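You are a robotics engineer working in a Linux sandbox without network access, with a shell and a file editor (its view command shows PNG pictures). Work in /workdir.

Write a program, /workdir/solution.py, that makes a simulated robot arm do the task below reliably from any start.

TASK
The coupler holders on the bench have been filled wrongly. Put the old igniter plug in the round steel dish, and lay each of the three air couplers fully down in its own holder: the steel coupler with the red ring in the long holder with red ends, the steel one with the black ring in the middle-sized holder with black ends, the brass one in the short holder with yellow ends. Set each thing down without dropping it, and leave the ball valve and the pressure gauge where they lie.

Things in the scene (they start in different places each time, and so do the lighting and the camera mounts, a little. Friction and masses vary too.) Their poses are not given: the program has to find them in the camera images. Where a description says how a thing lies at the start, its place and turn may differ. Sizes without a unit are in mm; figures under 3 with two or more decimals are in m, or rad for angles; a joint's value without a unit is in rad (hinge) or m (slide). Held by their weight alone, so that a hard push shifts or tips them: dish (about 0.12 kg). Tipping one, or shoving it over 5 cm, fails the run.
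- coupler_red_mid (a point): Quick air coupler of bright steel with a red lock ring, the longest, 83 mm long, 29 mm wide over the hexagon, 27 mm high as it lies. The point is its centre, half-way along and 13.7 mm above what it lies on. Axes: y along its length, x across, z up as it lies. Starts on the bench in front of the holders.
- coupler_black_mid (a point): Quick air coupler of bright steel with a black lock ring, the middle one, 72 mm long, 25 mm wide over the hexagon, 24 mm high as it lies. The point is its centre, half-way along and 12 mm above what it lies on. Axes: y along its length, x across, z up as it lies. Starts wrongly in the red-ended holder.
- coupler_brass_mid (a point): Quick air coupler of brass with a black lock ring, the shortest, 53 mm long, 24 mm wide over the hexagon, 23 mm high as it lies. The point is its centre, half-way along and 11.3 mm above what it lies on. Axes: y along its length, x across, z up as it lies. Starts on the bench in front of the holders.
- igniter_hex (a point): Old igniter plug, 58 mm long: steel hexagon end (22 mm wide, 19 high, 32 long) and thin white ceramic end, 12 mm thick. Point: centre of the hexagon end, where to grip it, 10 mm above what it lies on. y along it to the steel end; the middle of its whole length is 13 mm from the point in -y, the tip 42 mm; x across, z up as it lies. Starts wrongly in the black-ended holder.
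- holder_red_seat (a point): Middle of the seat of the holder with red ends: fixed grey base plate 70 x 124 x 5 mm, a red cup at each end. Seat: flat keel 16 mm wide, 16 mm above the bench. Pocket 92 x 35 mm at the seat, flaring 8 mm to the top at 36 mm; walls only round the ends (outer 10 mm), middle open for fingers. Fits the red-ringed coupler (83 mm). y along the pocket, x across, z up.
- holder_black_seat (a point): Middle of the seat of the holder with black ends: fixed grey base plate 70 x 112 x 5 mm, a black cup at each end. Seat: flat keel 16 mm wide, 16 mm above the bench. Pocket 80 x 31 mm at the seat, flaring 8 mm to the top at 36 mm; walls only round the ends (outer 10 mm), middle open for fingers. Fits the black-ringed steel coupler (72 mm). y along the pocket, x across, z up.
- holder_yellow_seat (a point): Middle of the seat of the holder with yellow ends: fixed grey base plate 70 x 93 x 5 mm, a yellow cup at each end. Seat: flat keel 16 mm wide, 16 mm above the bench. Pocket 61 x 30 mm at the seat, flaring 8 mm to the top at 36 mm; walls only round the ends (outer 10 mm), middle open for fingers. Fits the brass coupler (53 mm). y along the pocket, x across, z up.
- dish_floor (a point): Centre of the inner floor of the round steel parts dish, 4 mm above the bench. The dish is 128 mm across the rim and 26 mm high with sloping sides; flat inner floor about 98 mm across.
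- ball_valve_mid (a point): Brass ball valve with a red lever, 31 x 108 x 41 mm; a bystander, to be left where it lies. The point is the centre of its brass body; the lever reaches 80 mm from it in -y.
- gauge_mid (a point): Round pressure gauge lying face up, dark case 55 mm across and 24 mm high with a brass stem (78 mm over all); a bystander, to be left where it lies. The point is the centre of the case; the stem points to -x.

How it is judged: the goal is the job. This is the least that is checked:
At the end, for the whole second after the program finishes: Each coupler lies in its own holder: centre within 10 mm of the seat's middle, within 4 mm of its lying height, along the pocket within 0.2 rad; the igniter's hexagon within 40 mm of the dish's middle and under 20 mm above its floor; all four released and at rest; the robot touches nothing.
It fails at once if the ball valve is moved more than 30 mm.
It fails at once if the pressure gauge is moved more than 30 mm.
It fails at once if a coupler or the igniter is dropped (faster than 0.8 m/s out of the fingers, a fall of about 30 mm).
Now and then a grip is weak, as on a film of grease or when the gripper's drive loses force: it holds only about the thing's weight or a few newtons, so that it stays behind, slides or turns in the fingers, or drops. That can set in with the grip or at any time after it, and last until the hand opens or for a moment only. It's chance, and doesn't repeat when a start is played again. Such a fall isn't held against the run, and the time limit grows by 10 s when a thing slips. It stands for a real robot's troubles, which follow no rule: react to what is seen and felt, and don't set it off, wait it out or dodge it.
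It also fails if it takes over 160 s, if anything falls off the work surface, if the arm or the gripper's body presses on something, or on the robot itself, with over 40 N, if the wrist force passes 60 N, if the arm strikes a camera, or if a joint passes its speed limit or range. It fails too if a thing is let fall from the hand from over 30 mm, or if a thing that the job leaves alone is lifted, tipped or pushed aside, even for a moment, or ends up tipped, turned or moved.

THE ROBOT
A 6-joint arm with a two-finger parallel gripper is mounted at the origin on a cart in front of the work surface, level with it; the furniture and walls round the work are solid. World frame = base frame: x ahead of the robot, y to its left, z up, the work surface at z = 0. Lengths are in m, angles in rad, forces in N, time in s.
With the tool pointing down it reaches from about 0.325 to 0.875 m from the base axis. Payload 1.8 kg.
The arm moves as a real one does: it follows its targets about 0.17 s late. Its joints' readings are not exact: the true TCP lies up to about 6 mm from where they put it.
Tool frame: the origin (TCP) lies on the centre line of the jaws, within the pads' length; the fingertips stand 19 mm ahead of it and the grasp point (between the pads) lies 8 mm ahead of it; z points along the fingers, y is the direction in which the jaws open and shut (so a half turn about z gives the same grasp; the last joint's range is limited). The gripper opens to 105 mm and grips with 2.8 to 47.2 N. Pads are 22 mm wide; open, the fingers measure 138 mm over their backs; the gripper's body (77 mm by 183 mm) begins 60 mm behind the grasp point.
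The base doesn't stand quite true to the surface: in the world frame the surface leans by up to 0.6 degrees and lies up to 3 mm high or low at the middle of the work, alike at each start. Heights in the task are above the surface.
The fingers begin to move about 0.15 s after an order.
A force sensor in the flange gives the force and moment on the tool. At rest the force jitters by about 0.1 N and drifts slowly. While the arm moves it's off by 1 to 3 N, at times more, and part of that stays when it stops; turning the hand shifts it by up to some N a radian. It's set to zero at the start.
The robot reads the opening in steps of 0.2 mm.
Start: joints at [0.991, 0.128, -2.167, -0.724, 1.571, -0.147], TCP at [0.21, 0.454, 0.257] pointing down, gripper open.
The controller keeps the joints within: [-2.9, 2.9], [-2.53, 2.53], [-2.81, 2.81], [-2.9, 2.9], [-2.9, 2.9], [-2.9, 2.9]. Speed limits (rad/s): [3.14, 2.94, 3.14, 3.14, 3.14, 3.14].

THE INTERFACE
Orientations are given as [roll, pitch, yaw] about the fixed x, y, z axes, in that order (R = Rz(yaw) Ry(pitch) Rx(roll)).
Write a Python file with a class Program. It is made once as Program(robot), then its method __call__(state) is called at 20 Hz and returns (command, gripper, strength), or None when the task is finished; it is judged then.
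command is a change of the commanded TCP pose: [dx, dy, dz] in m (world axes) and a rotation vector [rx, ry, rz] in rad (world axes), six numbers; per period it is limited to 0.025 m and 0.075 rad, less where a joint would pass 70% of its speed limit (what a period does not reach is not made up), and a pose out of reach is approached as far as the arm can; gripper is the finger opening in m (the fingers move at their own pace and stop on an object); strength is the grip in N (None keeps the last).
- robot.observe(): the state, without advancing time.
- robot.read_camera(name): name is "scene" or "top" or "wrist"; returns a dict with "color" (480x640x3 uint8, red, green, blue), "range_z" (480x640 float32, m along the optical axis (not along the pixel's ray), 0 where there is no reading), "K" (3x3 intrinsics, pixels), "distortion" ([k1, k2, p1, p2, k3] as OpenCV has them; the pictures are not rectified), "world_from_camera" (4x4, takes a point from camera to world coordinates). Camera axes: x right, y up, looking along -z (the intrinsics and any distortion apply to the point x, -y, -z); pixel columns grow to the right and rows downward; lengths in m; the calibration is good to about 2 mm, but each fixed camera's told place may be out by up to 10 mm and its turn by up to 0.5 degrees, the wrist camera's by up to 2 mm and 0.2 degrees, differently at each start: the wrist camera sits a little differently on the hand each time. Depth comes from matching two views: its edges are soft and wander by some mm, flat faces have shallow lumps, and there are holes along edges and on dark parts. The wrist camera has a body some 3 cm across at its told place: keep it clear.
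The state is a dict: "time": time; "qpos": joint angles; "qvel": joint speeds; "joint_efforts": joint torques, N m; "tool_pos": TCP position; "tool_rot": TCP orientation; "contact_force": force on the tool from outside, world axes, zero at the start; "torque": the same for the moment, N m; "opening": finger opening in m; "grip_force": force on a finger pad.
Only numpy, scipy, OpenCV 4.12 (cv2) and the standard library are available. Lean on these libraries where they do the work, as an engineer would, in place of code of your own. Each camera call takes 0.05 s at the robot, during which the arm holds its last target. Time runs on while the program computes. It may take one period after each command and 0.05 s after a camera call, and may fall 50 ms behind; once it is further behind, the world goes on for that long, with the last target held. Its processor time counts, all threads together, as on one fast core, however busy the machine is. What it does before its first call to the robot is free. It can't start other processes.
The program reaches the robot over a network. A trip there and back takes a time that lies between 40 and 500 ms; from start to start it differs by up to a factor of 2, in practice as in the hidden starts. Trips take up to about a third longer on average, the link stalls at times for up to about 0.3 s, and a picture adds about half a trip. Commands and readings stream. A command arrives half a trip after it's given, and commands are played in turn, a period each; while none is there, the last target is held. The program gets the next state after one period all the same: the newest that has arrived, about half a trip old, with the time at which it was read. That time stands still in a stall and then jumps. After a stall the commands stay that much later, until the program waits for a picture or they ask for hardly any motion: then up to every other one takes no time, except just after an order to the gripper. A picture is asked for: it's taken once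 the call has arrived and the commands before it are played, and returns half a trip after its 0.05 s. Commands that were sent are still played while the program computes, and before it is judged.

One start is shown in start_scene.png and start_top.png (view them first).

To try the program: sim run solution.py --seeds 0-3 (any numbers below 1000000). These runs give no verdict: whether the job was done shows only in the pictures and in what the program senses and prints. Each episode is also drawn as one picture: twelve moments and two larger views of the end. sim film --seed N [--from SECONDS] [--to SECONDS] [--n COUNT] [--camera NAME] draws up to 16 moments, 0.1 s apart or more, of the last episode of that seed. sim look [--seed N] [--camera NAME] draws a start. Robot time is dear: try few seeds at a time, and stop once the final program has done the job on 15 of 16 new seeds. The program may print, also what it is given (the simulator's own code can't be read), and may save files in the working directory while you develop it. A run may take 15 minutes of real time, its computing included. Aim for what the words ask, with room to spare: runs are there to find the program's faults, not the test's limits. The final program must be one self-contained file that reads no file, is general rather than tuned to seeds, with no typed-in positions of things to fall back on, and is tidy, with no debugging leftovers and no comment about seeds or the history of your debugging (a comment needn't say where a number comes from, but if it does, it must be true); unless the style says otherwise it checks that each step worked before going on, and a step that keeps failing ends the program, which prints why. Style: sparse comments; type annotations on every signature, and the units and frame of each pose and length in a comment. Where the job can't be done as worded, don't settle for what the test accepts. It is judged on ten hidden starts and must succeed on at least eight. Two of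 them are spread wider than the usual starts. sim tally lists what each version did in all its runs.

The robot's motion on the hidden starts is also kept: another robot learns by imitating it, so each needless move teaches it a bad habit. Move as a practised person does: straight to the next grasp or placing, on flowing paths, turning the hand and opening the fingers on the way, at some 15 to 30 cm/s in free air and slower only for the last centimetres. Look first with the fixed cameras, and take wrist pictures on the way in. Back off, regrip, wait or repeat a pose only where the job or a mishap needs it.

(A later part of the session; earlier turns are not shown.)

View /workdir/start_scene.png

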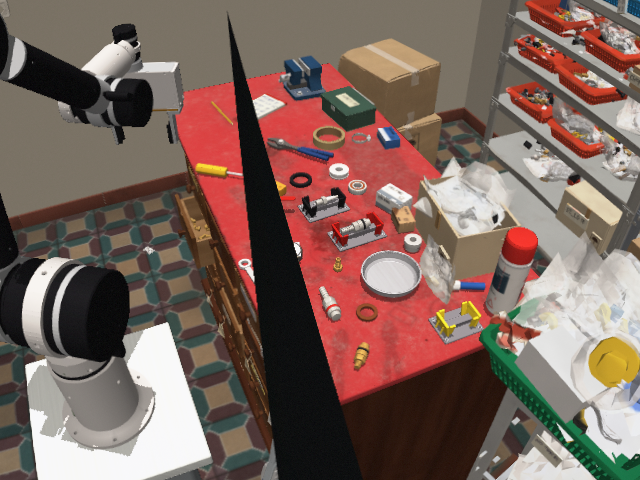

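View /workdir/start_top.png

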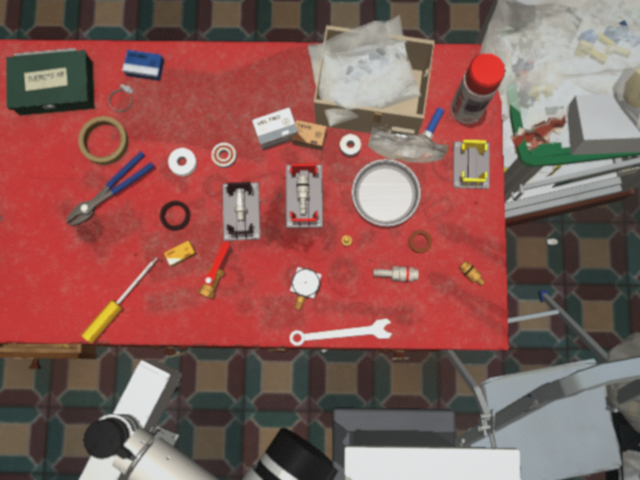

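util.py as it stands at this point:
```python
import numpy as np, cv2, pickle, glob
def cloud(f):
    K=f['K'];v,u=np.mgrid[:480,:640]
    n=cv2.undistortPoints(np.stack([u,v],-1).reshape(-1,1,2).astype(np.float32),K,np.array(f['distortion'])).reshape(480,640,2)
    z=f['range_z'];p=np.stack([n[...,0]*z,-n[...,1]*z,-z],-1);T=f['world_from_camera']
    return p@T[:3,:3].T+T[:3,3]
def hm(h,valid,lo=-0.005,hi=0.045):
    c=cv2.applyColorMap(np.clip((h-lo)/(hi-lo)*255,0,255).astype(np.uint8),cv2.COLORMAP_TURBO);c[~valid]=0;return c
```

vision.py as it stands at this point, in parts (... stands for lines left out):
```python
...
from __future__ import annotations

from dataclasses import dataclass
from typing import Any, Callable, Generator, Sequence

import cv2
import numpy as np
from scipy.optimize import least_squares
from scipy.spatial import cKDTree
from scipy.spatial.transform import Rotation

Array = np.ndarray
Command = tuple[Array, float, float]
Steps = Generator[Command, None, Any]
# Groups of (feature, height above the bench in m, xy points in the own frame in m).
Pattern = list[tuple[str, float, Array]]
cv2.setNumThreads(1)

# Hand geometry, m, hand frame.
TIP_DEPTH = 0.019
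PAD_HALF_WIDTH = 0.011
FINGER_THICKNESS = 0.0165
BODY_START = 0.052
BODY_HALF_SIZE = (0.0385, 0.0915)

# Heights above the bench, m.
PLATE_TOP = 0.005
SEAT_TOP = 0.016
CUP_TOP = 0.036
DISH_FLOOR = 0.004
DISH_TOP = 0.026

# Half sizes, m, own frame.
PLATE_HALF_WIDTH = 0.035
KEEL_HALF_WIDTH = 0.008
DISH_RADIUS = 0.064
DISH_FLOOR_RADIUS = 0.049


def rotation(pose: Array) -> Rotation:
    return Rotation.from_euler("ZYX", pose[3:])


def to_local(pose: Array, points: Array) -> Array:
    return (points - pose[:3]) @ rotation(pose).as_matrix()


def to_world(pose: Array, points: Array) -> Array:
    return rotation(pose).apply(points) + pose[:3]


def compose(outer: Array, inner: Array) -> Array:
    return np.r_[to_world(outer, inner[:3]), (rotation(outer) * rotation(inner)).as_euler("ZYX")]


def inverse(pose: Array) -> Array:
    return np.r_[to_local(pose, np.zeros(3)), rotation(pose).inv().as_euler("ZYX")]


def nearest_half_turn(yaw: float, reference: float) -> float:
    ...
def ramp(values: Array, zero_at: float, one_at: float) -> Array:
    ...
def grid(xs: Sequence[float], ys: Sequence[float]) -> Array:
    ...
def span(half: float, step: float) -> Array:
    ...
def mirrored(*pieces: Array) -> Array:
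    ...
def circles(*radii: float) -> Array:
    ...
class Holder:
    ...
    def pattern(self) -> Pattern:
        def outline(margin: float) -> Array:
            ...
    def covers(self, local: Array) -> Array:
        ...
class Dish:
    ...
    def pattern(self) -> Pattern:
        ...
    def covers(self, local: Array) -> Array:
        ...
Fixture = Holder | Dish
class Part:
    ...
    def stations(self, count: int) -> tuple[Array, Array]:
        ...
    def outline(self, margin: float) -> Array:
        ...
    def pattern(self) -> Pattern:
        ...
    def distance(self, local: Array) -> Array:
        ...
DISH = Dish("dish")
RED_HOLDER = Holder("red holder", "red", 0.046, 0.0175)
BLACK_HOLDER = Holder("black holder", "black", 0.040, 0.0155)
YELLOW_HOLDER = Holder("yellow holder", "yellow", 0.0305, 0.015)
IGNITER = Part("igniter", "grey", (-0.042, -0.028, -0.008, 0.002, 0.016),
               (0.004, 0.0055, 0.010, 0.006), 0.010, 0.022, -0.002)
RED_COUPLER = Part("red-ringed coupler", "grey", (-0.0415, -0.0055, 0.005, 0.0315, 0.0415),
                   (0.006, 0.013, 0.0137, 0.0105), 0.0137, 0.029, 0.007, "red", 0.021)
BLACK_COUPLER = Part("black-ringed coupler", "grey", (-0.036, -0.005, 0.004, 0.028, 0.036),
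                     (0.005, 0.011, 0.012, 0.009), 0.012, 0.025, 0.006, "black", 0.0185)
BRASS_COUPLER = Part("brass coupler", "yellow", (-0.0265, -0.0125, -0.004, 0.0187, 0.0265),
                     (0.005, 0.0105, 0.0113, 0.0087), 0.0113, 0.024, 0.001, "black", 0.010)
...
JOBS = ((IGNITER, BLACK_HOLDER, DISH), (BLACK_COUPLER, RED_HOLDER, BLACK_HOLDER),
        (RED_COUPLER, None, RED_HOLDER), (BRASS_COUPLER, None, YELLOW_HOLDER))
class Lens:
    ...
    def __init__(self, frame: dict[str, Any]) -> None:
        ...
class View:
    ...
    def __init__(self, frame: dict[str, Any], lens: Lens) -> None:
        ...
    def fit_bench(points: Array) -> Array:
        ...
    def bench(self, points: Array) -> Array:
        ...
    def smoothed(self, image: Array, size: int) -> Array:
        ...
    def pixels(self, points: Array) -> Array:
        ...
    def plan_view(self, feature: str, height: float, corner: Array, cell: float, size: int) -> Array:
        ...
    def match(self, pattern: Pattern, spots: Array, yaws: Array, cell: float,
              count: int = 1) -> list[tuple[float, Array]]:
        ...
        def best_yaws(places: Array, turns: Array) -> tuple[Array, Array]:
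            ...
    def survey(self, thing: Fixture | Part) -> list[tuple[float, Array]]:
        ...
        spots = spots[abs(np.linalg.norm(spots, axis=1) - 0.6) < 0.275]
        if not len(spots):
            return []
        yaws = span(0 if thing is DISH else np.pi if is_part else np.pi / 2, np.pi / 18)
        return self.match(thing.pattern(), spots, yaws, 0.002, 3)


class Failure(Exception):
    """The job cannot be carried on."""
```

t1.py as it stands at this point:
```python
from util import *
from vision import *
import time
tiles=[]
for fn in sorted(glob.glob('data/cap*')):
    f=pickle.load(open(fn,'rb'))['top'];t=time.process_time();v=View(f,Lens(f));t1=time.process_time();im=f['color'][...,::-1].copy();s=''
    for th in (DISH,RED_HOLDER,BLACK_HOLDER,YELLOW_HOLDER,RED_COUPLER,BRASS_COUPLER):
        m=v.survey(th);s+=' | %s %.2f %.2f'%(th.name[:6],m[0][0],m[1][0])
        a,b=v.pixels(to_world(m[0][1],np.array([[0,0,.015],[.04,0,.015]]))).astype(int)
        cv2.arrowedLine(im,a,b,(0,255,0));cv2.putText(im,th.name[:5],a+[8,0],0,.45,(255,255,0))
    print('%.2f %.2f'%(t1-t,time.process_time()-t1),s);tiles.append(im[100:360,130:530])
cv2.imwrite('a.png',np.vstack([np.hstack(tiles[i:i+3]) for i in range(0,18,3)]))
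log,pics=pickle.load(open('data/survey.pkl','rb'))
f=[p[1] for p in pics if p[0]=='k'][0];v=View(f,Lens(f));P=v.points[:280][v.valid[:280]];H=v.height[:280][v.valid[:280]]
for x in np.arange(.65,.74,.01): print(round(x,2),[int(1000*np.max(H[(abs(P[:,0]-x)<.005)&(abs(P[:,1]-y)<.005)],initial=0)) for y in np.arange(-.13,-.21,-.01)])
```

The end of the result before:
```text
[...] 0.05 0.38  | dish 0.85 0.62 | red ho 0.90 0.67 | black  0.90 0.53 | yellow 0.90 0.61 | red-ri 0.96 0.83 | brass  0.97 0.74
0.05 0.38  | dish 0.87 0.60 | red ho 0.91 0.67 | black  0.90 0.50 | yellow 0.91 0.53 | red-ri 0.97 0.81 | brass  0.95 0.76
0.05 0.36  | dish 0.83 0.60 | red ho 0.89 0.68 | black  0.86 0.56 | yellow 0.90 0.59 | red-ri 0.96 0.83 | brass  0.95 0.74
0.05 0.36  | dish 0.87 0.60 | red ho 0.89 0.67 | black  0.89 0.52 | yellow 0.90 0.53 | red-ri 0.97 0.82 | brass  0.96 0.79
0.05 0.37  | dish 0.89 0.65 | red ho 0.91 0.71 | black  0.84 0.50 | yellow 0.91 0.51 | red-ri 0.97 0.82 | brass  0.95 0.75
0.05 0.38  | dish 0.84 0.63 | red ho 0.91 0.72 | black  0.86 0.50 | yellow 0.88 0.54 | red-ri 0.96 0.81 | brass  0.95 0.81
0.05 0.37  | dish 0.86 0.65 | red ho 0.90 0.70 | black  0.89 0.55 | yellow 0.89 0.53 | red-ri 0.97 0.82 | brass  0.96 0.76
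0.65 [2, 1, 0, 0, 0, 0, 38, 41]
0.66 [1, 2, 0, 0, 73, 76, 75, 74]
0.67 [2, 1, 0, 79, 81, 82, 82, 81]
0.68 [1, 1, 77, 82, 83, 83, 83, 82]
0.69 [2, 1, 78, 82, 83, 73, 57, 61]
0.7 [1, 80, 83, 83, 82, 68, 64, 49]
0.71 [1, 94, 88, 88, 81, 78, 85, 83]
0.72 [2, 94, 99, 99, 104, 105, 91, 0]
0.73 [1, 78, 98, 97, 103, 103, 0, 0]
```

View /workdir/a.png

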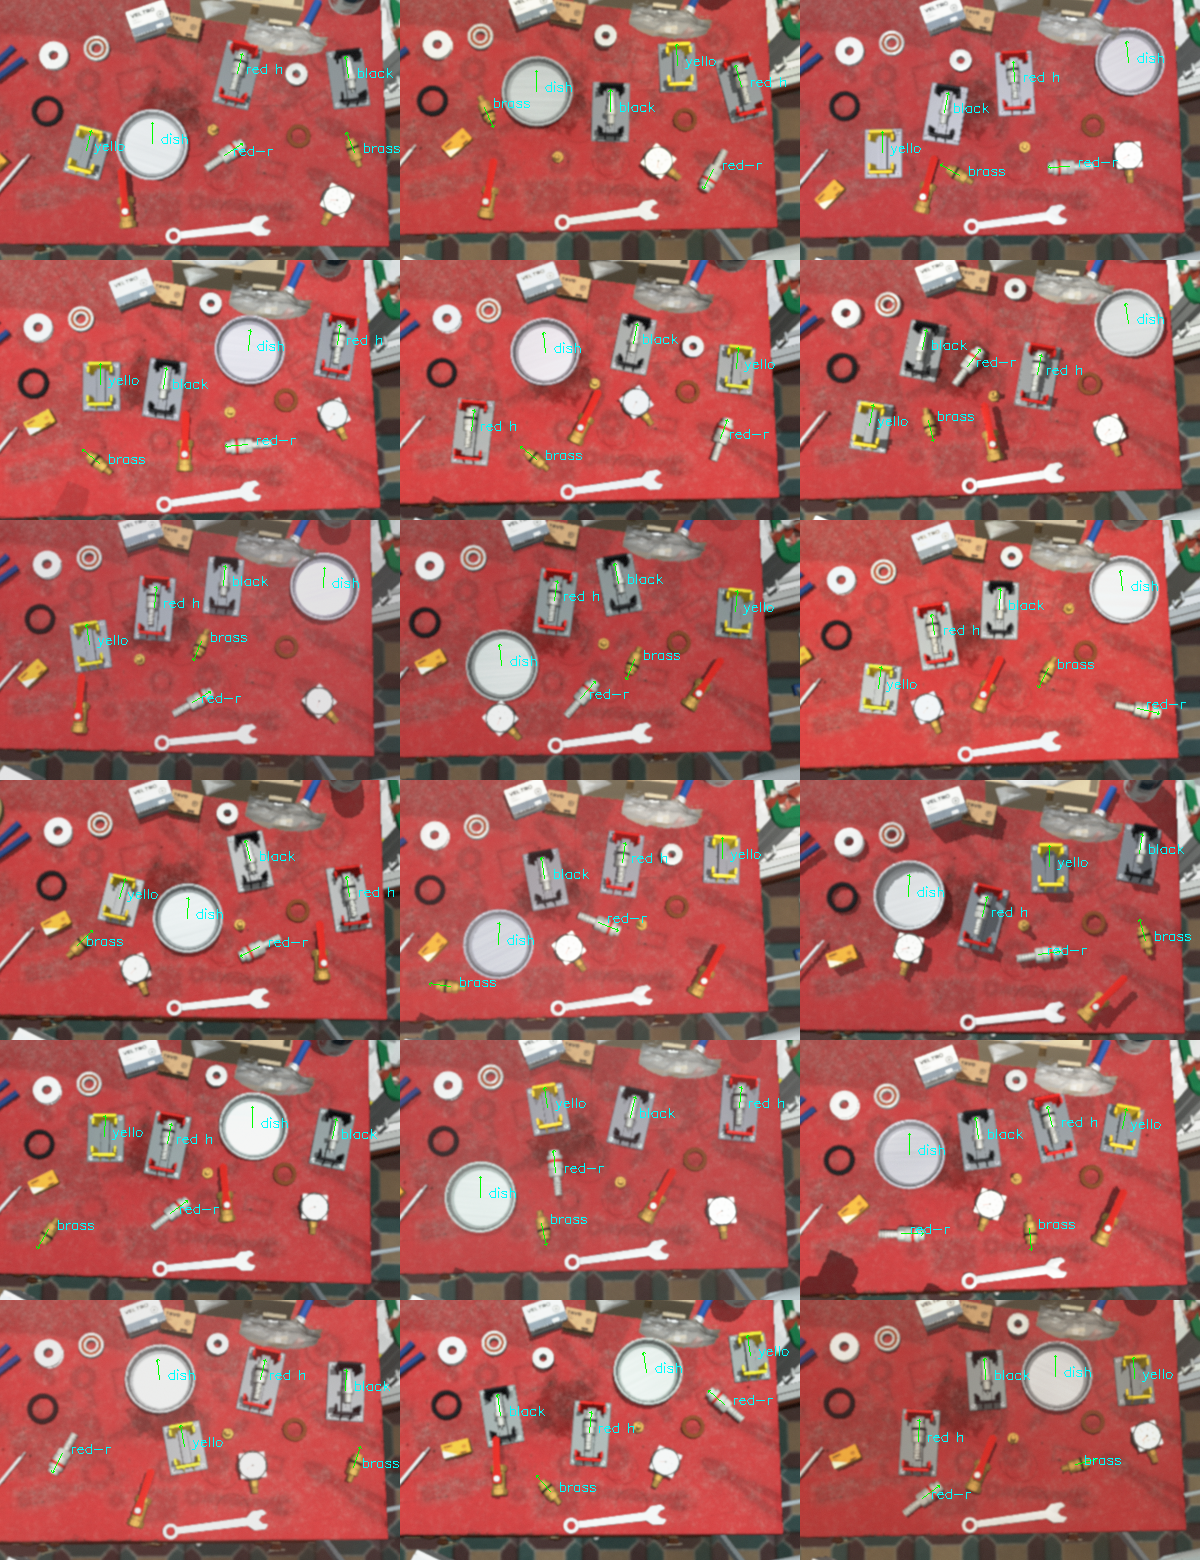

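```bash
cd /workdir; python3 - <<'E'
from util import *
from scipy.spatial.transform import Rotation as R
np.set_printoptions(precision=4,suppress=True,linewidth=200)
for fn in sorted(glob.glob('data/cap*'))[:4]:
  d=pickle.load(open(fn,'rb'));T=d['wrist']['world_from_camera'];st=d['state'];H=R.from_euler('xyz',st['tool_rot']).as_matrix()*[1,-1,-1]
  print((T[:3,3]-st['tool_pos'])@H,R.from_matrix(H.T@T[:3,:3]).as_euler('ZYX'))
s=open('vision.py').read()
s=s[:s.index('\n\nclass Failure')]
s=s.replace('''def rotation(pose''','''class Failure(Exception):
    """The job cannot be carried on."""


def rotation(pose''',1)
s=s.replace('''BODY_HALF_SIZE = (0.0385, 0.0915)
''','''BODY_HALF_SIZE = (0.0385, 0.0915)
MAX_OPENING = 0.105
CAMERA_MOUNT = np.array([0.071, -0.0064, 0.1343, -np.pi / 2, 0, -0.2625])  # pose, hand frame
''')
s=s.replace('''DISH_TOP = 0.026
''','''DISH_TOP = 0.026
CARRY_HEIGHT = 0.09
LOOK_HEIGHT = 0.105
SEARCH_HEIGHT = 0.24
''')
s=s.replace('''DISH_FLOOR_RADIUS = 0.049
''','''DISH_FLOOR_RADIUS = 0.049

TIP_CLEARANCE = 0.003  # m from the fingertips down to what a part lies on
FINGER_GAP = 0.010  # m between each open pad and a part
MAX_TILT = 0.35  # rad of the hand from the vertical

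# Speeds, m/s.
TRAVEL_SPEED = 0.26
VERTICAL_SPEED = 0.16
APPROACH_SPEED = 0.05
CREEP_SPEED = 0.007
TURN_SPEED = 1.05  # rad/s
PERIOD = 0.05  # s

GRIP_FORCE = 25.0  # N
TOUCH_FORCE = 2.5  # N
BUMP_FORCE = 7.0  # N
''')
s+='''

class WristView(View):
    """A wrist picture, close enough to fit the parts' shapes to its depth."""

    def __init__(self, frame: dict[str, Any], lens: Lens, opening: float) -> None:
        super().__init__(frame, lens)
        camera = np.r_[self.eye, Rotation.from_matrix(self.axes * [1, -1, -1]).as_euler("ZYX")]
        self.hand = compose(camera, inverse(CAMERA_MOUNT))
        on_hand = (self.valid & (self.depth < 0.105)).astype(np.uint8)
        for side in (-1, 1):
            ys = side * (opening / 2 + np.array([0, FINGER_THICKNESS + 0.002]))
            corners = np.array([[x, y, z] for x in (-PAD_HALF_WIDTH, PAD_HALF_WIDTH + 0.001)
                                for y in ys for z in (-TIP_DEPTH, BODY_START)])
            hull = cv2.convexHull(self.pixels(to_world(self.hand, corners)).astype(np.int32))
            cv2.fillConvexPoly(on_hand, hull, 1)
        rim = np.ones((9, 9), np.uint8)
        self.on_hand = cv2.dilate(on_hand, rim) > 0
        self.hidden = cv2.dilate(on_hand | (self.valid & (self.height > 0.055)), rim) > 0

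        # Soft depth edges leave points in mid-air, on slopes that graze the line of sight.
        depth = self.smoothed(self.depth, 3)
        slope = cv2.magnitude(*(cv2.Sobel(depth, cv2.CV_32F, dx, 1 - dx, ksize=5, scale=1 / 128) for dx in (0, 1)))
        solid = (self.valid & ~self.on_hand & (slope * lens.matrix[0, 0] < 2 * depth))[::2, ::2]
        self.cloud = (lens.rays[::2, ::2][solid] * depth[::2, ::2][solid, None]) @ self.axes.T + self.eye
        raised = self.cloud[:, 2] - self.bench(self.cloud) > 0.003
        self.cloud = self.cloud[raised]
        self.coloured = {colour: self.features[colour][::2, ::2][solid][raised] > 0.5
                         for colour in ("grey", "yellow")}

    def shows(self, point: Array) -> bool:
        pixel = self.pixels(point[None])[0]
        return bool(np.all((pixel > 40) & (pixel < np.array(self.depth.shape[::-1]) - [40, 90])))

    def locate(self, fixture: Fixture, guess: Array) -> Array | None:
        """The fixture's pose on the bench, near a guessed one."""
        spots = guess[:2] + grid(span(0.032, 0.004), span(0.032, 0.004))
        yaws = guess[3] + span(0 if fixture is DISH else 0.1, 0.05)
        score, pose = self.match(fixture.pattern(), spots, yaws, 0.001)[0]
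        return pose if score > 0.62 else None

    def agreement(self, part: Part, pose: Array) -> float:
        """How well (0..1) the picture bears out the part's shape and colour at this pose."""
        eye = to_local(pose, self.eye)
        facing = np.arctan2(eye[2], eye[1])
        xs, radii = part.stations(24)

        def sample(x: Array, radius: Array, angles: Array) -> tuple[tuple[Array, Array], Array]:
            local = np.vstack([np.c_[x, radius * np.cos(a), radius * np.sin(a)] for a in facing + angles])
            points = to_world(pose, local)
            columns, rows = np.clip(self.pixels(points).round(), 0, np.array(self.depth.shape[::-1]) - 1).astype(int).T
            behind = self.depth[rows, columns] - (points - self.eye) @ self.axes[:, 2]
            seen = self.valid[rows, columns] & ~self.on_hand[rows, columns] & (behind > -0.012)
            return (rows[seen], columns[seen]), behind[seen]

        where, behind = sample(xs, radii, span(0.7, 0.35))
        if len(behind) < 50:
            return 0.0
        score = np.mean(abs(behind) < 0.0028) * ramp(self.features[part.colour][where].mean(), 0.3, 0.7)
        where, behind = sample(xs, radii + 0.005, np.array([-np.pi / 2, np.pi / 2]))
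        score *= 1 - np.sum(self.features[part.colour][where] * (behind < -0.001)) / (2 * len(xs))
        if part.ring_colour and part.colour == "grey":
            where, _ = sample(part.ring_x + span(0.004, 0.001), np.full(9, max(part.radii)), span(0.4, 0.4))
            if (self.features["red"][where].sum() > 4) != (part.ring_colour == "red"):
                score *= 0.5
        return float(score)

    def best_fit(self, part: Part, points: Array, seeds: Sequence[Array]) -> Array | None:
        """The part's pose, fitted to points from each seed pose, if the picture bears it out."""
        best_score, best_pose = 0.65, None
        for pose in seeds:
            for reach in (0.008, 0.004):
                near = points[part.distance(to_local(pose, points)) < reach]
                if len(near) < 30:
                    break
                near = near[::1 + len(near) // 500]
                fit = least_squares(lambda free: part.distance(to_local(np.r_[free, 0], near)), pose[:5],
                                    loss="soft_l1", f_scale=0.001, x_scale=[1, 1, 1, 30, 30],
                                    ftol=1e-3, gtol=None, max_nfev=15)
                pose = np.r_[fit.x, 0]
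            score = self.agreement(part, pose)
            if score > best_score:
                best_score, best_pose = score, pose
            if best_score > 0.92:
                break
        return best_pose

    def loose_points(self, part: Part, fixtures: dict[Fixture, Array], centre: Array, radius: float) -> Array:
        """Points of the part's colour within `radius` (m) of `centre` that belong to no fixture."""
        points = self.cloud[self.coloured[part.colour]]
        points = points[np.linalg.norm(points[:, :2] - centre[:2], axis=1) < radius]
        for fixture, pose in fixtures.items():
            points = points[~fixture.covers(to_local(pose, points))]
        return points

    def find_lying(self, part: Part, fixtures: dict[Fixture, Array], centre: Array, radius: float) -> Array | None:
        """The pose of the part where it lies or leans within `radius` (m) of `centre`."""
        points = self.loose_points(part, fixtures, centre, radius + 0.055)
        points = points[points[:, 2] - self.bench(points) < 0.075]
        cell = 0.002  # m
        corner = centre[:2] - radius - 0.06
        relief = np.full((int(2 * (radius + 0.06) / cell),) * 2, -1, np.float32)
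        np.maximum.at(relief, tuple(((points[:, :2] - corner) / cell).round().astype(int).T), points[:, 2])
        relief = cv2.morphologyEx(relief, cv2.MORPH_CLOSE, np.ones((3, 3), np.uint8))
        crests = np.argwhere((relief > -1) & (relief > cv2.dilate(relief, np.ones((3, 3), np.uint8)) - 0.0015))
        crests = crests[np.linalg.norm(corner + cell * crests - centre[:2], axis=1) < radius]
        if not len(crests):
            return None
        anchors = np.c_[corner + cell * crests, relief[tuple(crests.T)] - max(part.radii)]

        xs, radii = part.stations(10)
        top = np.vstack([np.c_[xs, radii * np.sin(a), radii * np.cos(a)] for a in (-0.7, 0, 0.7)])
        around = part.outline(0.005)
        model = np.vstack([top, np.c_[around, np.zeros(len(around))]]) - [part.grip_x, 0, 0]
        turns = grid(np.linspace(-np.pi, np.pi, 36, endpoint=False), span(0.54, 0.18))
        cells = crests.astype(np.float32)
        guesses = []
        for (yaw, pitch), matrix in zip(turns, Rotation.from_euler("ZY", turns).as_matrix()):
            x, y, z = (matrix @ model.T).astype(np.float32)
            seen = cv2.remap(relief, cells[:, 1:] + y / cell, cells[:, :1] + x / cell, cv2.INTER_NEAREST)
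            excess = seen - z - anchors[:, 2:].astype(np.float32)
            scores = ramp(abs(excess[:, :len(top)]), 0.006, 0.001).mean(1) - (excess[:, len(top):] > 0).mean(1)
            position = anchors[scores.argmax()] - matrix[:, 0] * part.grip_x
            guesses.append((scores.max(), np.r_[position, yaw, pitch, 0]))
        seeds: list[Array] = []
        for _, pose in sorted(guesses, key=lambda guess: -guess[0]):
            if len(seeds) < 5 and all(np.linalg.norm(pose[:2] - seed[:2]) > 0.015 or np.cos(pose[3] - seed[3]) < 0.8
                                      for seed in seeds):
                seeds.append(pose)
        return self.best_fit(part, points, seeds)

    def find_held(self, part: Part, fixtures: dict[Fixture, Array], expected: Array) -> Array | None:
        """The pose of the part in the fingers; it and `expected` are in the hand frame."""
        points = self.loose_points(part, fixtures, self.hand, 0.08)
        pinch = np.array([0, 0, -0.008, 0, 0, 0])  # pose of the grasp point, hand frame
        seeds = [compose(self.hand, compose(pinch + [0, 0, 0, 0, swing, 0], expected - pinch))
                 for swing in (0, -0.4, 0.4, -0.8, 0.8, -1.3, 1.3)]
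        pose = self.best_fit(part, points, seeds)
        return None if pose is None else compose(inverse(self.hand), pose)


def room(points: Array, half_x: float, half_y: float) -> float:
    """Distance (m) from a centred rectangle to the nearest xy points, a few strays aside."""
    distances = np.maximum(abs(points[:, 0]) - half_x, abs(points[:, 1]) - half_y)
    return float(np.partition(distances, 3)[3]) if len(distances) > 3 else 1.0


def plan_grasp(part: Part, pose: Array, cloud: Array, hand_yaw: float) -> tuple[Array, float, Array]:
    """Hand pose, opening (m) and the part's pose once gripped (hand frame), clear of the neighbours."""
    cloud = cloud[np.linalg.norm(cloud[:, :2] - pose[:2], axis=1) < 0.09]
    axis = rotation(pose).apply([1, 0, 0])
    plan = to_local(pose * [1, 1, 1, 1, 0, 0], cloud) * [1 / np.cos(pose[4]), 1, 0]
    neighbours = cloud[part.distance(plan) > 0.004]
    xs, radii = part.stations(30)
    edge = to_world(pose, np.c_[np.tile(np.linspace(part.ends[0], part.ends[-1], len(xs)), 2),
                                np.r_[radii, -radii], np.zeros(2 * len(xs))])
    middle = (part.ends[0] + part.ends[-1]) / 2
    across = [(shift, skew, 0.2 * abs(shift) + 0.012 * abs(skew))
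              for shift, skew in grid(span(0.018, 0.003), span(0.45, 0.15))
              if np.any((abs(xs - part.grip_x - shift) < 0.003) & (radii > 0.9 * max(part.radii)))]
    end_to_end = [(middle - part.grip_x, np.pi / 2, 0.007)]

    best_merit, best = -np.inf, None
    for shift, skew, cost in sorted(across + end_to_end, key=lambda option: option[2]):
        if best_merit >= 0.007 - cost:
            break
        yaw = nearest_half_turn(pose[3] + skew, hand_yaw)
        pitch = np.clip(pose[4] * np.cos(yaw - pose[3]), -MAX_TILT, MAX_TILT) if abs(pose[4]) > 0.1 else 0
        hand = np.r_[pose[:3] + axis * (part.grip_x + shift), yaw, pitch, 0]
        hand[:3] = to_world(hand, np.array([0, 0, TIP_DEPTH + TIP_CLEARANCE - part.axis_height]))
        local = to_local(hand, edge)
        ys = local[abs(local[:, 0]) < PAD_HALF_WIDTH + 0.002, 1]
        hand[:3] = to_world(hand, np.array([0, (ys.min() + ys.max()) / 2, 0]))
        width = max(np.ptp(ys), part.width)
        obstacles = to_local(hand, neighbours)
        obstacles = obstacles[abs(obstacles[:, 0]) < PAD_HALF_WIDTH + FINGER_GAP]
        for rise in (0, 0.004):
            high = obstacles[obstacles[:, 2] > rise - TIP_DEPTH - 0.001]
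            for left, right in grid(*[[FINGER_GAP, 0.007, 0.005, 0.003]] * 2):
                opening, offset = width + left + right, np.array([0, (left - right) / 2, rise])
                clearance = min(room(high - offset, PAD_HALF_WIDTH, opening / 2 + FINGER_THICKNESS),
                                left + 0.001, right + 0.001, 0.007)
                merit = clearance - cost - 0.6 * rise
                if opening <= MAX_OPENING and clearance > -0.001 and merit > best_merit:
                    best_merit, best = merit, (np.r_[to_world(hand, offset), hand[3:]], opening)
    if best is None:
        raise Failure(f"there is no room for the fingers round the {part.name}")
    held = compose(inverse(best[0]), pose)
    held[1], held[3] = 0, np.pi / 2 * round(held[3] / (np.pi / 2))
    return *best, held


def hand_over(spot: Array, held: Array) -> Array:
    """Hand pose that brings a held part (pose in the hand frame) to the spot, as level as it can."""
    along = abs(np.cos(held[3])) > 0.7
    skew = nearest_half_turn(held[3], 0) if along else 0
    pitch = np.clip(-held[4] * np.cos(held[3]), -MAX_TILT, MAX_TILT)
    hand = np.r_[0, 0, 0, spot[3] - skew, pitch, 0]
    hand[:3] = spot[:3] - to_world(hand, held[:3])
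    return hand


def lifted(pose: Array, rise: float) -> Array:
    return pose + [0, 0, rise, 0, 0, 0]


class Arm:
    """Streams smooth paths of hand poses and keeps the newest readings."""

    def __init__(self, state: dict[str, Any]) -> None:
        self.state = state
        self.target = self.pose()
        self.opening = MAX_OPENING  # ordered, m
        self.strength = GRIP_FORCE

    def pose(self) -> Array:
        hand = Rotation.from_euler("xyz", self.state["tool_rot"]) * Rotation.from_euler("x", np.pi)
        return np.r_[self.state["tool_pos"], hand.as_euler("ZYX")]

    def upward_force(self) -> float:
        return float(self.state["contact_force"][2])

    def is_empty(self) -> bool:
        return self.state["opening"] < 0.006

    def step(self, pose: Array) -> Command:
        change = np.r_[pose[:3] - self.target[:3], (rotation(pose) * rotation(self.target).inv()).as_rotvec()]
        self.target = pose
        return change, self.opening, self.strength

    def hold(self, seconds: float, until: Callable[[], bool] | None = None) -> Steps:
        for _ in range(round(seconds / PERIOD)):
            if until and until():
                return
            yield self.step(self.target)

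    def move(self, legs: Sequence[tuple[Array, float]], until: Callable[[], bool] | None = None) -> Steps:
        """Follow (pose, speed in m/s) legs with rounded corners; True if `until` cut it short."""
        poses = np.array([self.target] + [pose for pose, _ in legs])
        changes = np.diff(poses, axis=0)
        durations = np.maximum(np.linalg.norm(changes[:, :3], axis=1) / [speed for _, speed in legs],
                               np.linalg.norm(changes[:, 3:], axis=1) / TURN_SPEED)
        times = np.r_[0, np.cumsum(durations + 1e-6)]
        window = np.hanning(11)[1:-1]
        ticks = PERIOD * np.arange(2 - len(window), np.ceil(times[-1] / PERIOD) + len(window))
        path = np.column_stack([np.convolve(np.interp(ticks, times, column), window / window.sum(), "valid")
                                for column in poses.T])
        for pose in path:
            if until and until():
                stride = pose - self.target
                stride[2] = max(stride[2], 0)
                if np.linalg.norm(stride) > 0.002:
                    for share in (0.8, 0.6, 0.4, 0.2):
                        yield self.step(self.target + share * stride)
                return True
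            yield self.step(pose)
        return False


class Program:
    def __init__(self, robot: Any) -> None:
        self.robot = robot
        self.arm = Arm(robot.observe())
        self.lenses: dict[str, Lens] = {}
        self.fixtures: dict[Fixture, Array] = {}  # poses on the bench
        self.parts: dict[Part, Array] = {}  # poses where last seen or lost
        self.seen_close: set[Fixture] = set()
        self.top_error = np.zeros(6)  # wrist camera's pose of a thing less the top camera's
        self.top: View
        self.view: View
        self.steps = self.run()

    def __call__(self, state: dict[str, Any]) -> Command | None:
        self.arm.state = state
        return next(self.steps, None)

    def run(self) -> Steps:
        try:
            self.survey()
            for part, source, goal in JOBS:
                yield from self.put_away(part, source, goal)
            print("Done: all four parts were seen in their places.")
        except Failure as failure:
            print(f"Stopped: {failure}.")
        if self.fixtures:
            yield from self.arm.move(self.way_up())

    def picture(self, camera: str) -> tuple[dict[str, Any], Lens]:
        frame = self.robot.read_camera(camera)
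        self.arm.state = self.robot.observe()
        if camera not in self.lenses:
            self.lenses[camera] = Lens(frame)
        return frame, self.lenses[camera]

    def look(self) -> WristView:
        self.view = WristView(*self.picture("wrist"), self.arm.state["opening"])
        return self.view

    def survey(self) -> None:
        self.top = self.view = View(*self.picture("top"))
        for thing in [goal for _, _, goal in JOBS] + [part for part, source, _ in JOBS if not source]:
            matches = self.top.survey(thing)
            if not matches or matches[0][0] < 0.65:
                raise Failure(f"the top camera does not show the {thing.name}")
            (self.parts if isinstance(thing, Part) else self.fixtures)[thing] = matches[0][1]
        self.parts.update({part: self.fixtures[source].copy() for part, source, _ in JOBS if source})

    def refine(self, view: WristView, fixture: Fixture) -> bool:
        """Measure a fixture from close by; the first one also shows how far the top camera is out."""
        pose = view.locate(fixture, self.fixtures[fixture])
        if pose is None:
            return False
        if not self.seen_close:
            self.top_error[:3] = (pose - self.fixtures[fixture])[:3]
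            for known in (*self.fixtures.values(), *self.parts.values()):
                known += self.top_error
        self.fixtures[fixture] = pose
        self.seen_close.add(fixture)
        return True

    def above(self, pose: Array, height: float) -> Array:
        """The pose moved to `height` (m) above the bench."""
        return np.r_[pose[:2], self.view.bench(pose) + height, pose[3:]]

    def way_up(self) -> list[tuple[Array, float]]:
        clear = self.above(self.arm.target, CARRY_HEIGHT)
        return [(clear if clear[2] > self.arm.target[2] else self.arm.target, VERTICAL_SPEED)]

    def put_away(self, part: Part, source: Holder | None, goal: Fixture) -> Steps:
        trouble = ""
        for _ in range(6):
            view = yield from self.find(part, source, astray=bool(trouble))
            held = yield from self.grasp(part, view)
            trouble = "the grasp missed" if held is None else (yield from self.deliver(part, goal, held))
            if not trouble:
                return
            print(f"{part.name}: {trouble}.")
        raise Failure(f"the {part.name} could not be put in the {goal.name}; last time {trouble}")

    def find(self, part: Part, source: Holder | None, astray: bool) -> Steps:
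        """Bring the hand over the part and measure its pose; gives the picture that shows it."""
        self.arm.opening = part.width + 2 * FINGER_GAP
        everything = list(self.fixtures)
        nearby = everything if astray else [source] if source else []
        if (yield from self.inspect(part, self.parts[part], LOOK_HEIGHT, 0.1 if astray else 0.04, nearby)):
            if np.linalg.norm(self.parts[part][:2] - self.arm.target[:2]) < 0.04 and (
                    abs(np.sin(self.parts[part][3] - self.arm.target[3])) < 0.35):
                return self.view
            guesses = [self.parts[part]]
        elif (yield from self.inspect(part, self.parts[part], SEARCH_HEIGHT, 0.22, everything)):
            guesses = [self.parts[part]]
        else:
            guesses = yield from self.resurvey(part)
        for guess in guesses:
            if (yield from self.inspect(part, guess, LOOK_HEIGHT, 0.06, everything)):
                return self.view
        raise Failure(f"the {part.name} cannot be found")

    def inspect(self, part: Part, guess: Array, height: float, radius: float, fixtures: list[Fixture]) -> Steps:
        """Look for the part within `radius` (m) of a guessed pose, from `height` (m) above the bench."""
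        post = np.r_[guess[:3], nearest_half_turn(guess[3], 0.3 * self.arm.target[3]), 0, 0]
        post[:3] = to_world(post, np.array([-0.012, 0, 0]))  # so the fingers do not hide where they will land
        yield from self.arm.move(self.way_up() + [(self.above(post, height), TRAVEL_SPEED)])
        view = self.look()
        for fixture in fixtures:
            if view.shows(self.fixtures[fixture][:3]):
                self.refine(view, fixture)
        pose = view.find_lying(part, self.fixtures, guess, radius)
        if pose is not None:
            self.parts[part] = pose
        return pose is not None

    def resurvey(self, part: Part) -> Steps:
        """Clear the top camera's view and give the poses where it may show the part."""
        yield from self.arm.move([(self.home, TRAVEL_SPEED)])
        self.top = View(*self.picture("top"))
        return [pose + self.top_error for _, pose in self.top.survey(part)]

    def grasp(self, part: Part, view: WristView) -> Steps:
        """Close on the part; gives its pose in the hand frame, or None if it is not held."""
        arm = self.arm
        hand, arm.opening, held = plan_grasp(part, self.parts[part], view.cloud, arm.target[3])
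        lined_up = lifted(hand, np.clip(arm.target[2] - hand[2], 0.012, 0.045))
        free = arm.upward_force()
        if (yield from arm.move([(lined_up, VERTICAL_SPEED), (lifted(hand, 0.012), VERTICAL_SPEED),
                                 (hand, APPROACH_SPEED)], lambda: arm.upward_force() - free > BUMP_FORCE)):
            return None
        arm.opening, arm.strength = 0.0, GRIP_FORCE
        yield from arm.hold(1.5, lambda: arm.state["grip_force"] > GRIP_FORCE / 2 or arm.is_empty())
        return None if arm.is_empty() else held

    def deliver(self, part: Part, goal: Fixture, held: Array) -> Steps:
        """Carry the part (pose `held`, hand frame) to its place; gives what went wrong, if anything."""
        spot = self.resting_spot(part, goal, held)
        for _ in range(2):
            if not (yield from self.carry(part, hand_over(spot, held))):
                return "it slipped out of the fingers"
            view = self.look()
            if self.lost(part):
                return "it slipped out of the fingers"
            if goal not in self.seen_close and not self.refine(view, goal):
                continue
            seen = view.find_held(part, self.fixtures, held)
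            held = held if seen is None else seen
            if seen is None or not self.fits(part, goal, held):
                break
            spot = self.resting_spot(part, goal, held)
            if (yield from self.lower(hand_over(spot, held), 0.004)):
                yield from self.release(part, spot)
                return "" if self.is_home(part, goal) else "it did not come to lie in its place"
            if self.lost(part):
                yield from self.release(part, spot)
                return "" if self.is_home(part, goal) else "it slipped out of the fingers"
        yield from self.set_aside(part, held)
        return "it had to be put down for a new grip"

    def resting_spot(self, part: Part, goal: Fixture, held: Array) -> Array:
        """Pose of the part in its place; in the dish, where the hand's body has room."""
        spot = lifted(self.fixtures[goal], goal.floor + part.axis_height)
        spot[3] = nearest_half_turn(spot[3], 0)
        if goal is not DISH:
            return spot
        tall = self.top.points[self.top.valid & (self.top.height > 0.06)] + self.top_error[:3]
        tall = tall[np.linalg.norm(tall[:, :2] - spot[:2], axis=1) < 0.15]
        spot[3] = self.arm.target[3]
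        # Shifted so that the thin end, too, lies on the flat floor.
        spot[:3] = to_world(spot, np.array([0.008 * np.cos(held[3]), 0, 0]))
        changes = [np.r_[shift, 0, turn, 0, 0] for shift in grid(*[span(0.006, 0.006)] * 2) for turn in span(0.8, 0.2)]
        return spot + max(changes, key=lambda change: min(room(to_local(spot + change, tall), *BODY_HALF_SIZE), 0.012)
                          - 0.2 * np.linalg.norm(change[:2]) - 0.01 * abs(change[3]))

    @staticmethod
    def fits(part: Part, goal: Fixture, held: Array) -> bool:
        """Whether the part can be laid in its place as it is held (pose in the hand frame)."""
        leeway = 0.02 if goal is DISH else goal.half_length - 0.012 - PAD_HALF_WIDTH
        return abs(held[4]) < MAX_TILT + 0.05 and abs(np.sin(held[3])) < 0.3 and abs(held[0]) < leeway

    def lost(self, part: Part) -> bool:
        """Whether the fingers are empty; if so, the part is taken to lie below them."""
        if self.arm.is_empty():
            self.parts[part] = self.arm.pose()
        return self.arm.is_empty()

    def carry(self, part: Part, hand: Array) -> Steps:
        """Take the part to above a hand pose; False if it was lost on the way."""
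        legs = self.way_up() + [(self.above(hand, CARRY_HEIGHT), TRAVEL_SPEED)]
        return not (yield from self.arm.move(legs, lambda: self.lost(part)))

    def lower(self, hand: Array, tolerance: float) -> Steps:
        """Go down until the part bears; True if that is at most `tolerance` (m) above the hand pose."""
        arm = self.arm
        free = [arm.upward_force()]

        def bears() -> bool:
            low = arm.state["tool_pos"][2] < hand[2] + max(tolerance, 0.006)
            if not low:
                free.append(arm.upward_force())
            return arm.upward_force() - np.median(free[-12:]) > (TOUCH_FORCE if low else BUMP_FORCE)

        legs = [(lifted(hand, 0.028), VERTICAL_SPEED / 2), (lifted(hand, 0.002), APPROACH_SPEED),
                (lifted(hand, -0.006), CREEP_SPEED)]
        yield from arm.move(legs, lambda: bears() or arm.is_empty())
        if arm.is_empty() or arm.pose()[2] > hand[2] + tolerance:
            return False
        yield arm.step(lifted(arm.target, np.clip(arm.pose()[2] - arm.target[2] - 0.001, 0, 0.02)))
        return True

    def release(self, part: Part, spot: Array) -> Steps:
        self.arm.opening = min(max(self.arm.state["opening"], part.width) + 0.014, MAX_OPENING)
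        self.parts[part] = spot
        yield from self.arm.hold(0.35)

    def is_home(self, part: Part, goal: Fixture) -> bool:
        pose = self.look().find_lying(part, self.fixtures, self.parts[part], 0.03)
        if pose is None:
            return False
        self.parts[part] = pose
        x, y, z, yaw, pitch, _ = compose(inverse(lifted(self.fixtures[goal], goal.floor + part.axis_height)), pose)
        if goal is DISH:
            return np.hypot(x, y) < 0.032 and z < 0.005
        return np.hypot(x, y) < 0.008 and abs(z) < 0.0025 and abs(np.sin(yaw)) < 0.15 and abs(pitch) < 0.15

    def set_aside(self, part: Part, held: Array) -> Steps:
        """Lay the part (pose `held`, hand frame) on the nearest clear piece of bench."""
        cell, size = 0.004, 150  # m, cells
        corner = self.arm.target[:2] - cell * size / 2
        red, low, raised = (self.top.plan_view(feature, 0, corner, cell, size) for feature in ("red", "low", "raised"))
        bare = ((red > 0.6) & (low > 0.6) & (raised < 0.9)).astype(np.uint8)
        space = cell * cv2.distanceTransform(bare, cv2.DIST_L2, 5).ravel()
        places = corner + cell * grid(range(size), range(size)) + self.top_error[:2]
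        merit = np.minimum(space, 0.065) - 0.1 * np.linalg.norm(places - self.arm.target[:2], axis=1)
        spot = self.above(np.r_[places[merit.argmax()], 0, self.arm.target[3], 0, 0], part.axis_height)
        hand = hand_over(spot, held)
        if (yield from self.carry(part, hand)):
            if abs(held[4]) > MAX_TILT:
                self.arm.strength = GRIP_FORCE / 3  # lets it swing level as its low end meets the bench
            yield from self.lower(hand, 0.05)
            yield from self.release(part, compose(hand, held))
'''
s=s.replace("        self.lenses: dict","        self.home = self.arm.pose()\n        self.lenses: dict").replace("from scipy.spatial import cKDTree\n","")
open('solution.py','w').write(s)
E
cat > t2.py <<'E'
from util import *
from solution import *
import time
np.set_printoptions(precision=4,suppress=True,linewidth=200)
log,pics=pickle.load(open('data/survey.pkl','rb'))
L=Lens(pics[0][1])
for n,f,st,p in pics:
    k=n.split('_')[0]
    if k=='closed': continue
    t=time.process_time();v=WristView(f,L,st['opening']);t1=time.process_time()
    fx=dict(y=YELLOW_HOLDER,d=DISH,r=RED_HOLDER,k=BLACK_HOLDER).get(k);F={}
    g=np.r_[p[:2]+[.012,-.009],0,p[3],0,0]
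    if fx: F[fx]=v.locate(fx,g);print(n,F[fx],v.match(fx.pattern(),F[fx][None,:2],F[fx][3:4],.001)[0][0])
    t2=time.process_time()
    pt=dict(r=BLACK_COUPLER,k=IGNITER,cb=BRASS_COUPLER,cr=RED_COUPLER).get(k)
    if pt:
        q=v.find_lying(pt,F,g,.04);t3=time.process_time();G=plan_grasp(pt,q,v.cloud,p[3])
        print(n,'  ',q,v.agreement(pt,q),G,np.diff([t,t1,t2,t3,time.process_time()]))
        print('    others',[(o.name,v.agreement(o,r)) for o,_,_ in JOBS if o is not pt and (r:=v.find_lying(o,F,g,.1)) is not None])
E
OMP_NUM_THREADS=1 python3 t2.py
```

```text
[ 0.0709 -0.0063  0.1343] [-1.571   0.0002 -0.2623]
[ 0.0709 -0.0063  0.1343] [-1.5709  0.0002 -0.2623]
[ 0.0709 -0.0063  0.1343] [-1.5709  0.0001 -0.2623]
[ 0.0709 -0.0063  0.1343] [-1.5709  0.0001 -0.2623]
y_moving [ 0.4951  0.4124 -0.0048 -0.25    0.      0.    ] 0.931120053058578
y [ 0.4953  0.4124 -0.0048 -0.2475  0.      0.    ] 0.9286190548055834
d_moving [ 0.5086  0.2922 -0.0048 -0.105   0.      0.    ] 0.9117318702224814
d [ 0.5088  0.292  -0.0047  0.0425  0.      0.    ] 0.9063977384024425
r_moving [ 0.6439  0.1347 -0.0061 -0.24    0.      0.    ] 0.9111990854376999
r_moving    [ 0.6465  0.1351  0.021  -0.2367 -0.0105  0.    ] 0.9401709401709402 (array([ 0.6523,  0.1337,  0.031 , -0.2367,  0.    ,  0.    ]), np.float64(0.045000000000000005), array([-0.006 ,  0.    , -0.0101,  0.    , -0.0105,  0.    ])) [0.0114 0.0116 0.0272 0.0029]
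    others []
r [ 0.6441  0.1345 -0.0061 -0.235   0.      0.    ] 0.9168837257399186
r    [ 0.6455  0.1357  0.0209 -0.2564 -0.0121  0.    ] 0.9576271186440678 (array([ 0.6513,  0.1341,  0.031 , -0.2564,  0.    ,  0.    ]), np.float64(0.045000000000000005), array([-0.006 ,  0.    , -0.0101,  0.    , -0.0121,  0.    ])) [0.0108 0.0116 0.0639 0.0028]
    others [('igniter', 0.7634180945865179)]
r_low [ 0.6441  0.1345 -0.0062 -0.235   0.      0.    ] 0.904527991807103
r_low    [ 0.6465  0.1352  0.0208 -0.2542 -0.0106  0.    ] 0.9205840642635639 (array([ 0.6523,  0.1336,  0.0309, -0.2542,  0.    ,  0.    ]), np.float64(0.045000000000000005), array([-0.006 ,  0.    , -0.0101,  0.    , -0.0106,  0.    ])) [0.0109 0.0117 0.0296 0.0033]
    others [('igniter', 0.740546233513776)]
k_moving [ 0.6399 -0.0736 -0.0065  0.1225  0.      0.    ] 0.9186634771352695
k_moving    [ 0.6347 -0.0745  0.0191 -3.0322 -0.0452  0.    ] 0.9327731092436975 (array([ 0.6367, -0.0743,  0.031 ,  0.1094,  0.    ,  0.    ]), np.float64(0.042), array([-0.002 ,  0.    , -0.0119, -3.1416, -0.0452,  0.    ])) [0.0121 0.0126 0.027  0.0029]
    others []
k [ 0.6399 -0.0736 -0.0064  0.1225  0.      0.    ] 0.9497700144292089
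k    [ 0.6352 -0.0743  0.0191 -3.0179 -0.043   0.    ] 0.9 (array([ 0.6371, -0.074 ,  0.0311,  0.1237,  0.    ,  0.    ]), np.float64(0.042), array([-0.002 ,  0.    , -0.0119, -3.1416, -0.043 ,  0.    ])) [0.0121 0.0128 0.0595 0.003 ]
    others []
k_low [ 0.6401 -0.0736 -0.0066  0.1175  0.      0.    ] 0.9367140635426593
k_low    [ 0.6346 -0.0741  0.0191 -3.0297 -0.0416  0.    ] 0.9663865546218487 (array([ 0.6366, -0.0739,  0.031 ,  0.1119,  0.    ,  0.    ]), np.float64(0.042), array([-0.002 ,  0.    , -0.0119, -3.1416, -0.0416,  0.    ])) [0.0117 0.0126 0.0283 0.0032]
    others []
cb_moving    [ 0.4979 -0.0809  0.0054  0.3668 -0.0398  0.    ] 0.9137931034482759 (array([ 0.4988, -0.0806,  0.0162,  0.3668,  0.    ,  0.    ]), np.float64(0.044000000000000004), array([-0.001 ,  0.    , -0.0107,  0.    , -0.0398, -0.    ])) [0.0123 0.0001 0.0597 0.0023]
    others [('black-ringed coupler', 0.6685323234814317)]
cb    [ 0.4978 -0.0808  0.0054  0.3708 -0.0443  0.    ] 0.9220486298203469 (array([ 0.4987, -0.0804,  0.0161,  0.3708,  0.    ,  0.    ]), np.float64(0.044000000000000004), array([-0.001 ,  0.    , -0.0107,  0.    , -0.0443, -0.    ])) [0.0123 0.0001 0.0265 0.002 ]
    others [('igniter', 0.7783019036616919)]
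cb_low    [ 0.4977 -0.0811  0.0053  0.3519 -0.0434  0.    ] 0.8886554802165312 (array([ 0.4987, -0.0808,  0.016 ,  0.3519,  0.    ,  0.    ]), np.float64(0.044000000000000004), array([-0.001 ,  0.    , -0.0107,  0.    , -0.0434, -0.    ])) [0.0124 0.0001 0.0602 0.002 ]
    others [('igniter', 0.7017045454545454)]
cr_moving    [ 0.4887  0.1589  0.0088 -0.9651  0.0173  0.    ] 0.9399698481840246 (array([ 0.4915,  0.1523,  0.017 , -0.9651,  0.    ,  0.    ]), np.float64(0.046000000000000006), array([-0.007 ,  0.    , -0.0082,  0.    ,  0.0173,  0.    ])) [0.0119 0.     0.0269 0.0023]
    others [('igniter', 0.8321448655451759), ('black-ringed coupler', 0.6916666666666667)]
cr    [ 0.4891  0.1584  0.0088 -0.969   0.0219  0.    ] 0.9383680745959282 (array([ 0.4918,  0.1518,  0.017 , -0.969 ,  0.    ,  0.    ]), np.float64(0.046000000000000006), array([-0.007 ,  0.    , -0.0081,  0.    ,  0.0219, -0.    ])) [0.0124 0.0001 0.0275 0.0023]
    others [('igniter', 0.7166666507720948), ('black-ringed coupler', 0.6616120611627897)]
cr_low    [ 0.489   0.1583  0.0086 -0.9654  0.0208  0.    ] 0.9297969376339632 (array([ 0.4917,  0.1517,  0.0168, -0.9654,  0.    ,  0.    ]), np.float64(0.046000000000000006), array([-0.007 ,  0.    , -0.0082,  0.    ,  0.0208,  0.    ])) [0.0121 0.     0.0282 0.0033]
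    others [('igniter', 0.8205128205128205), ('black-ringed coupler', 0.675)]
```

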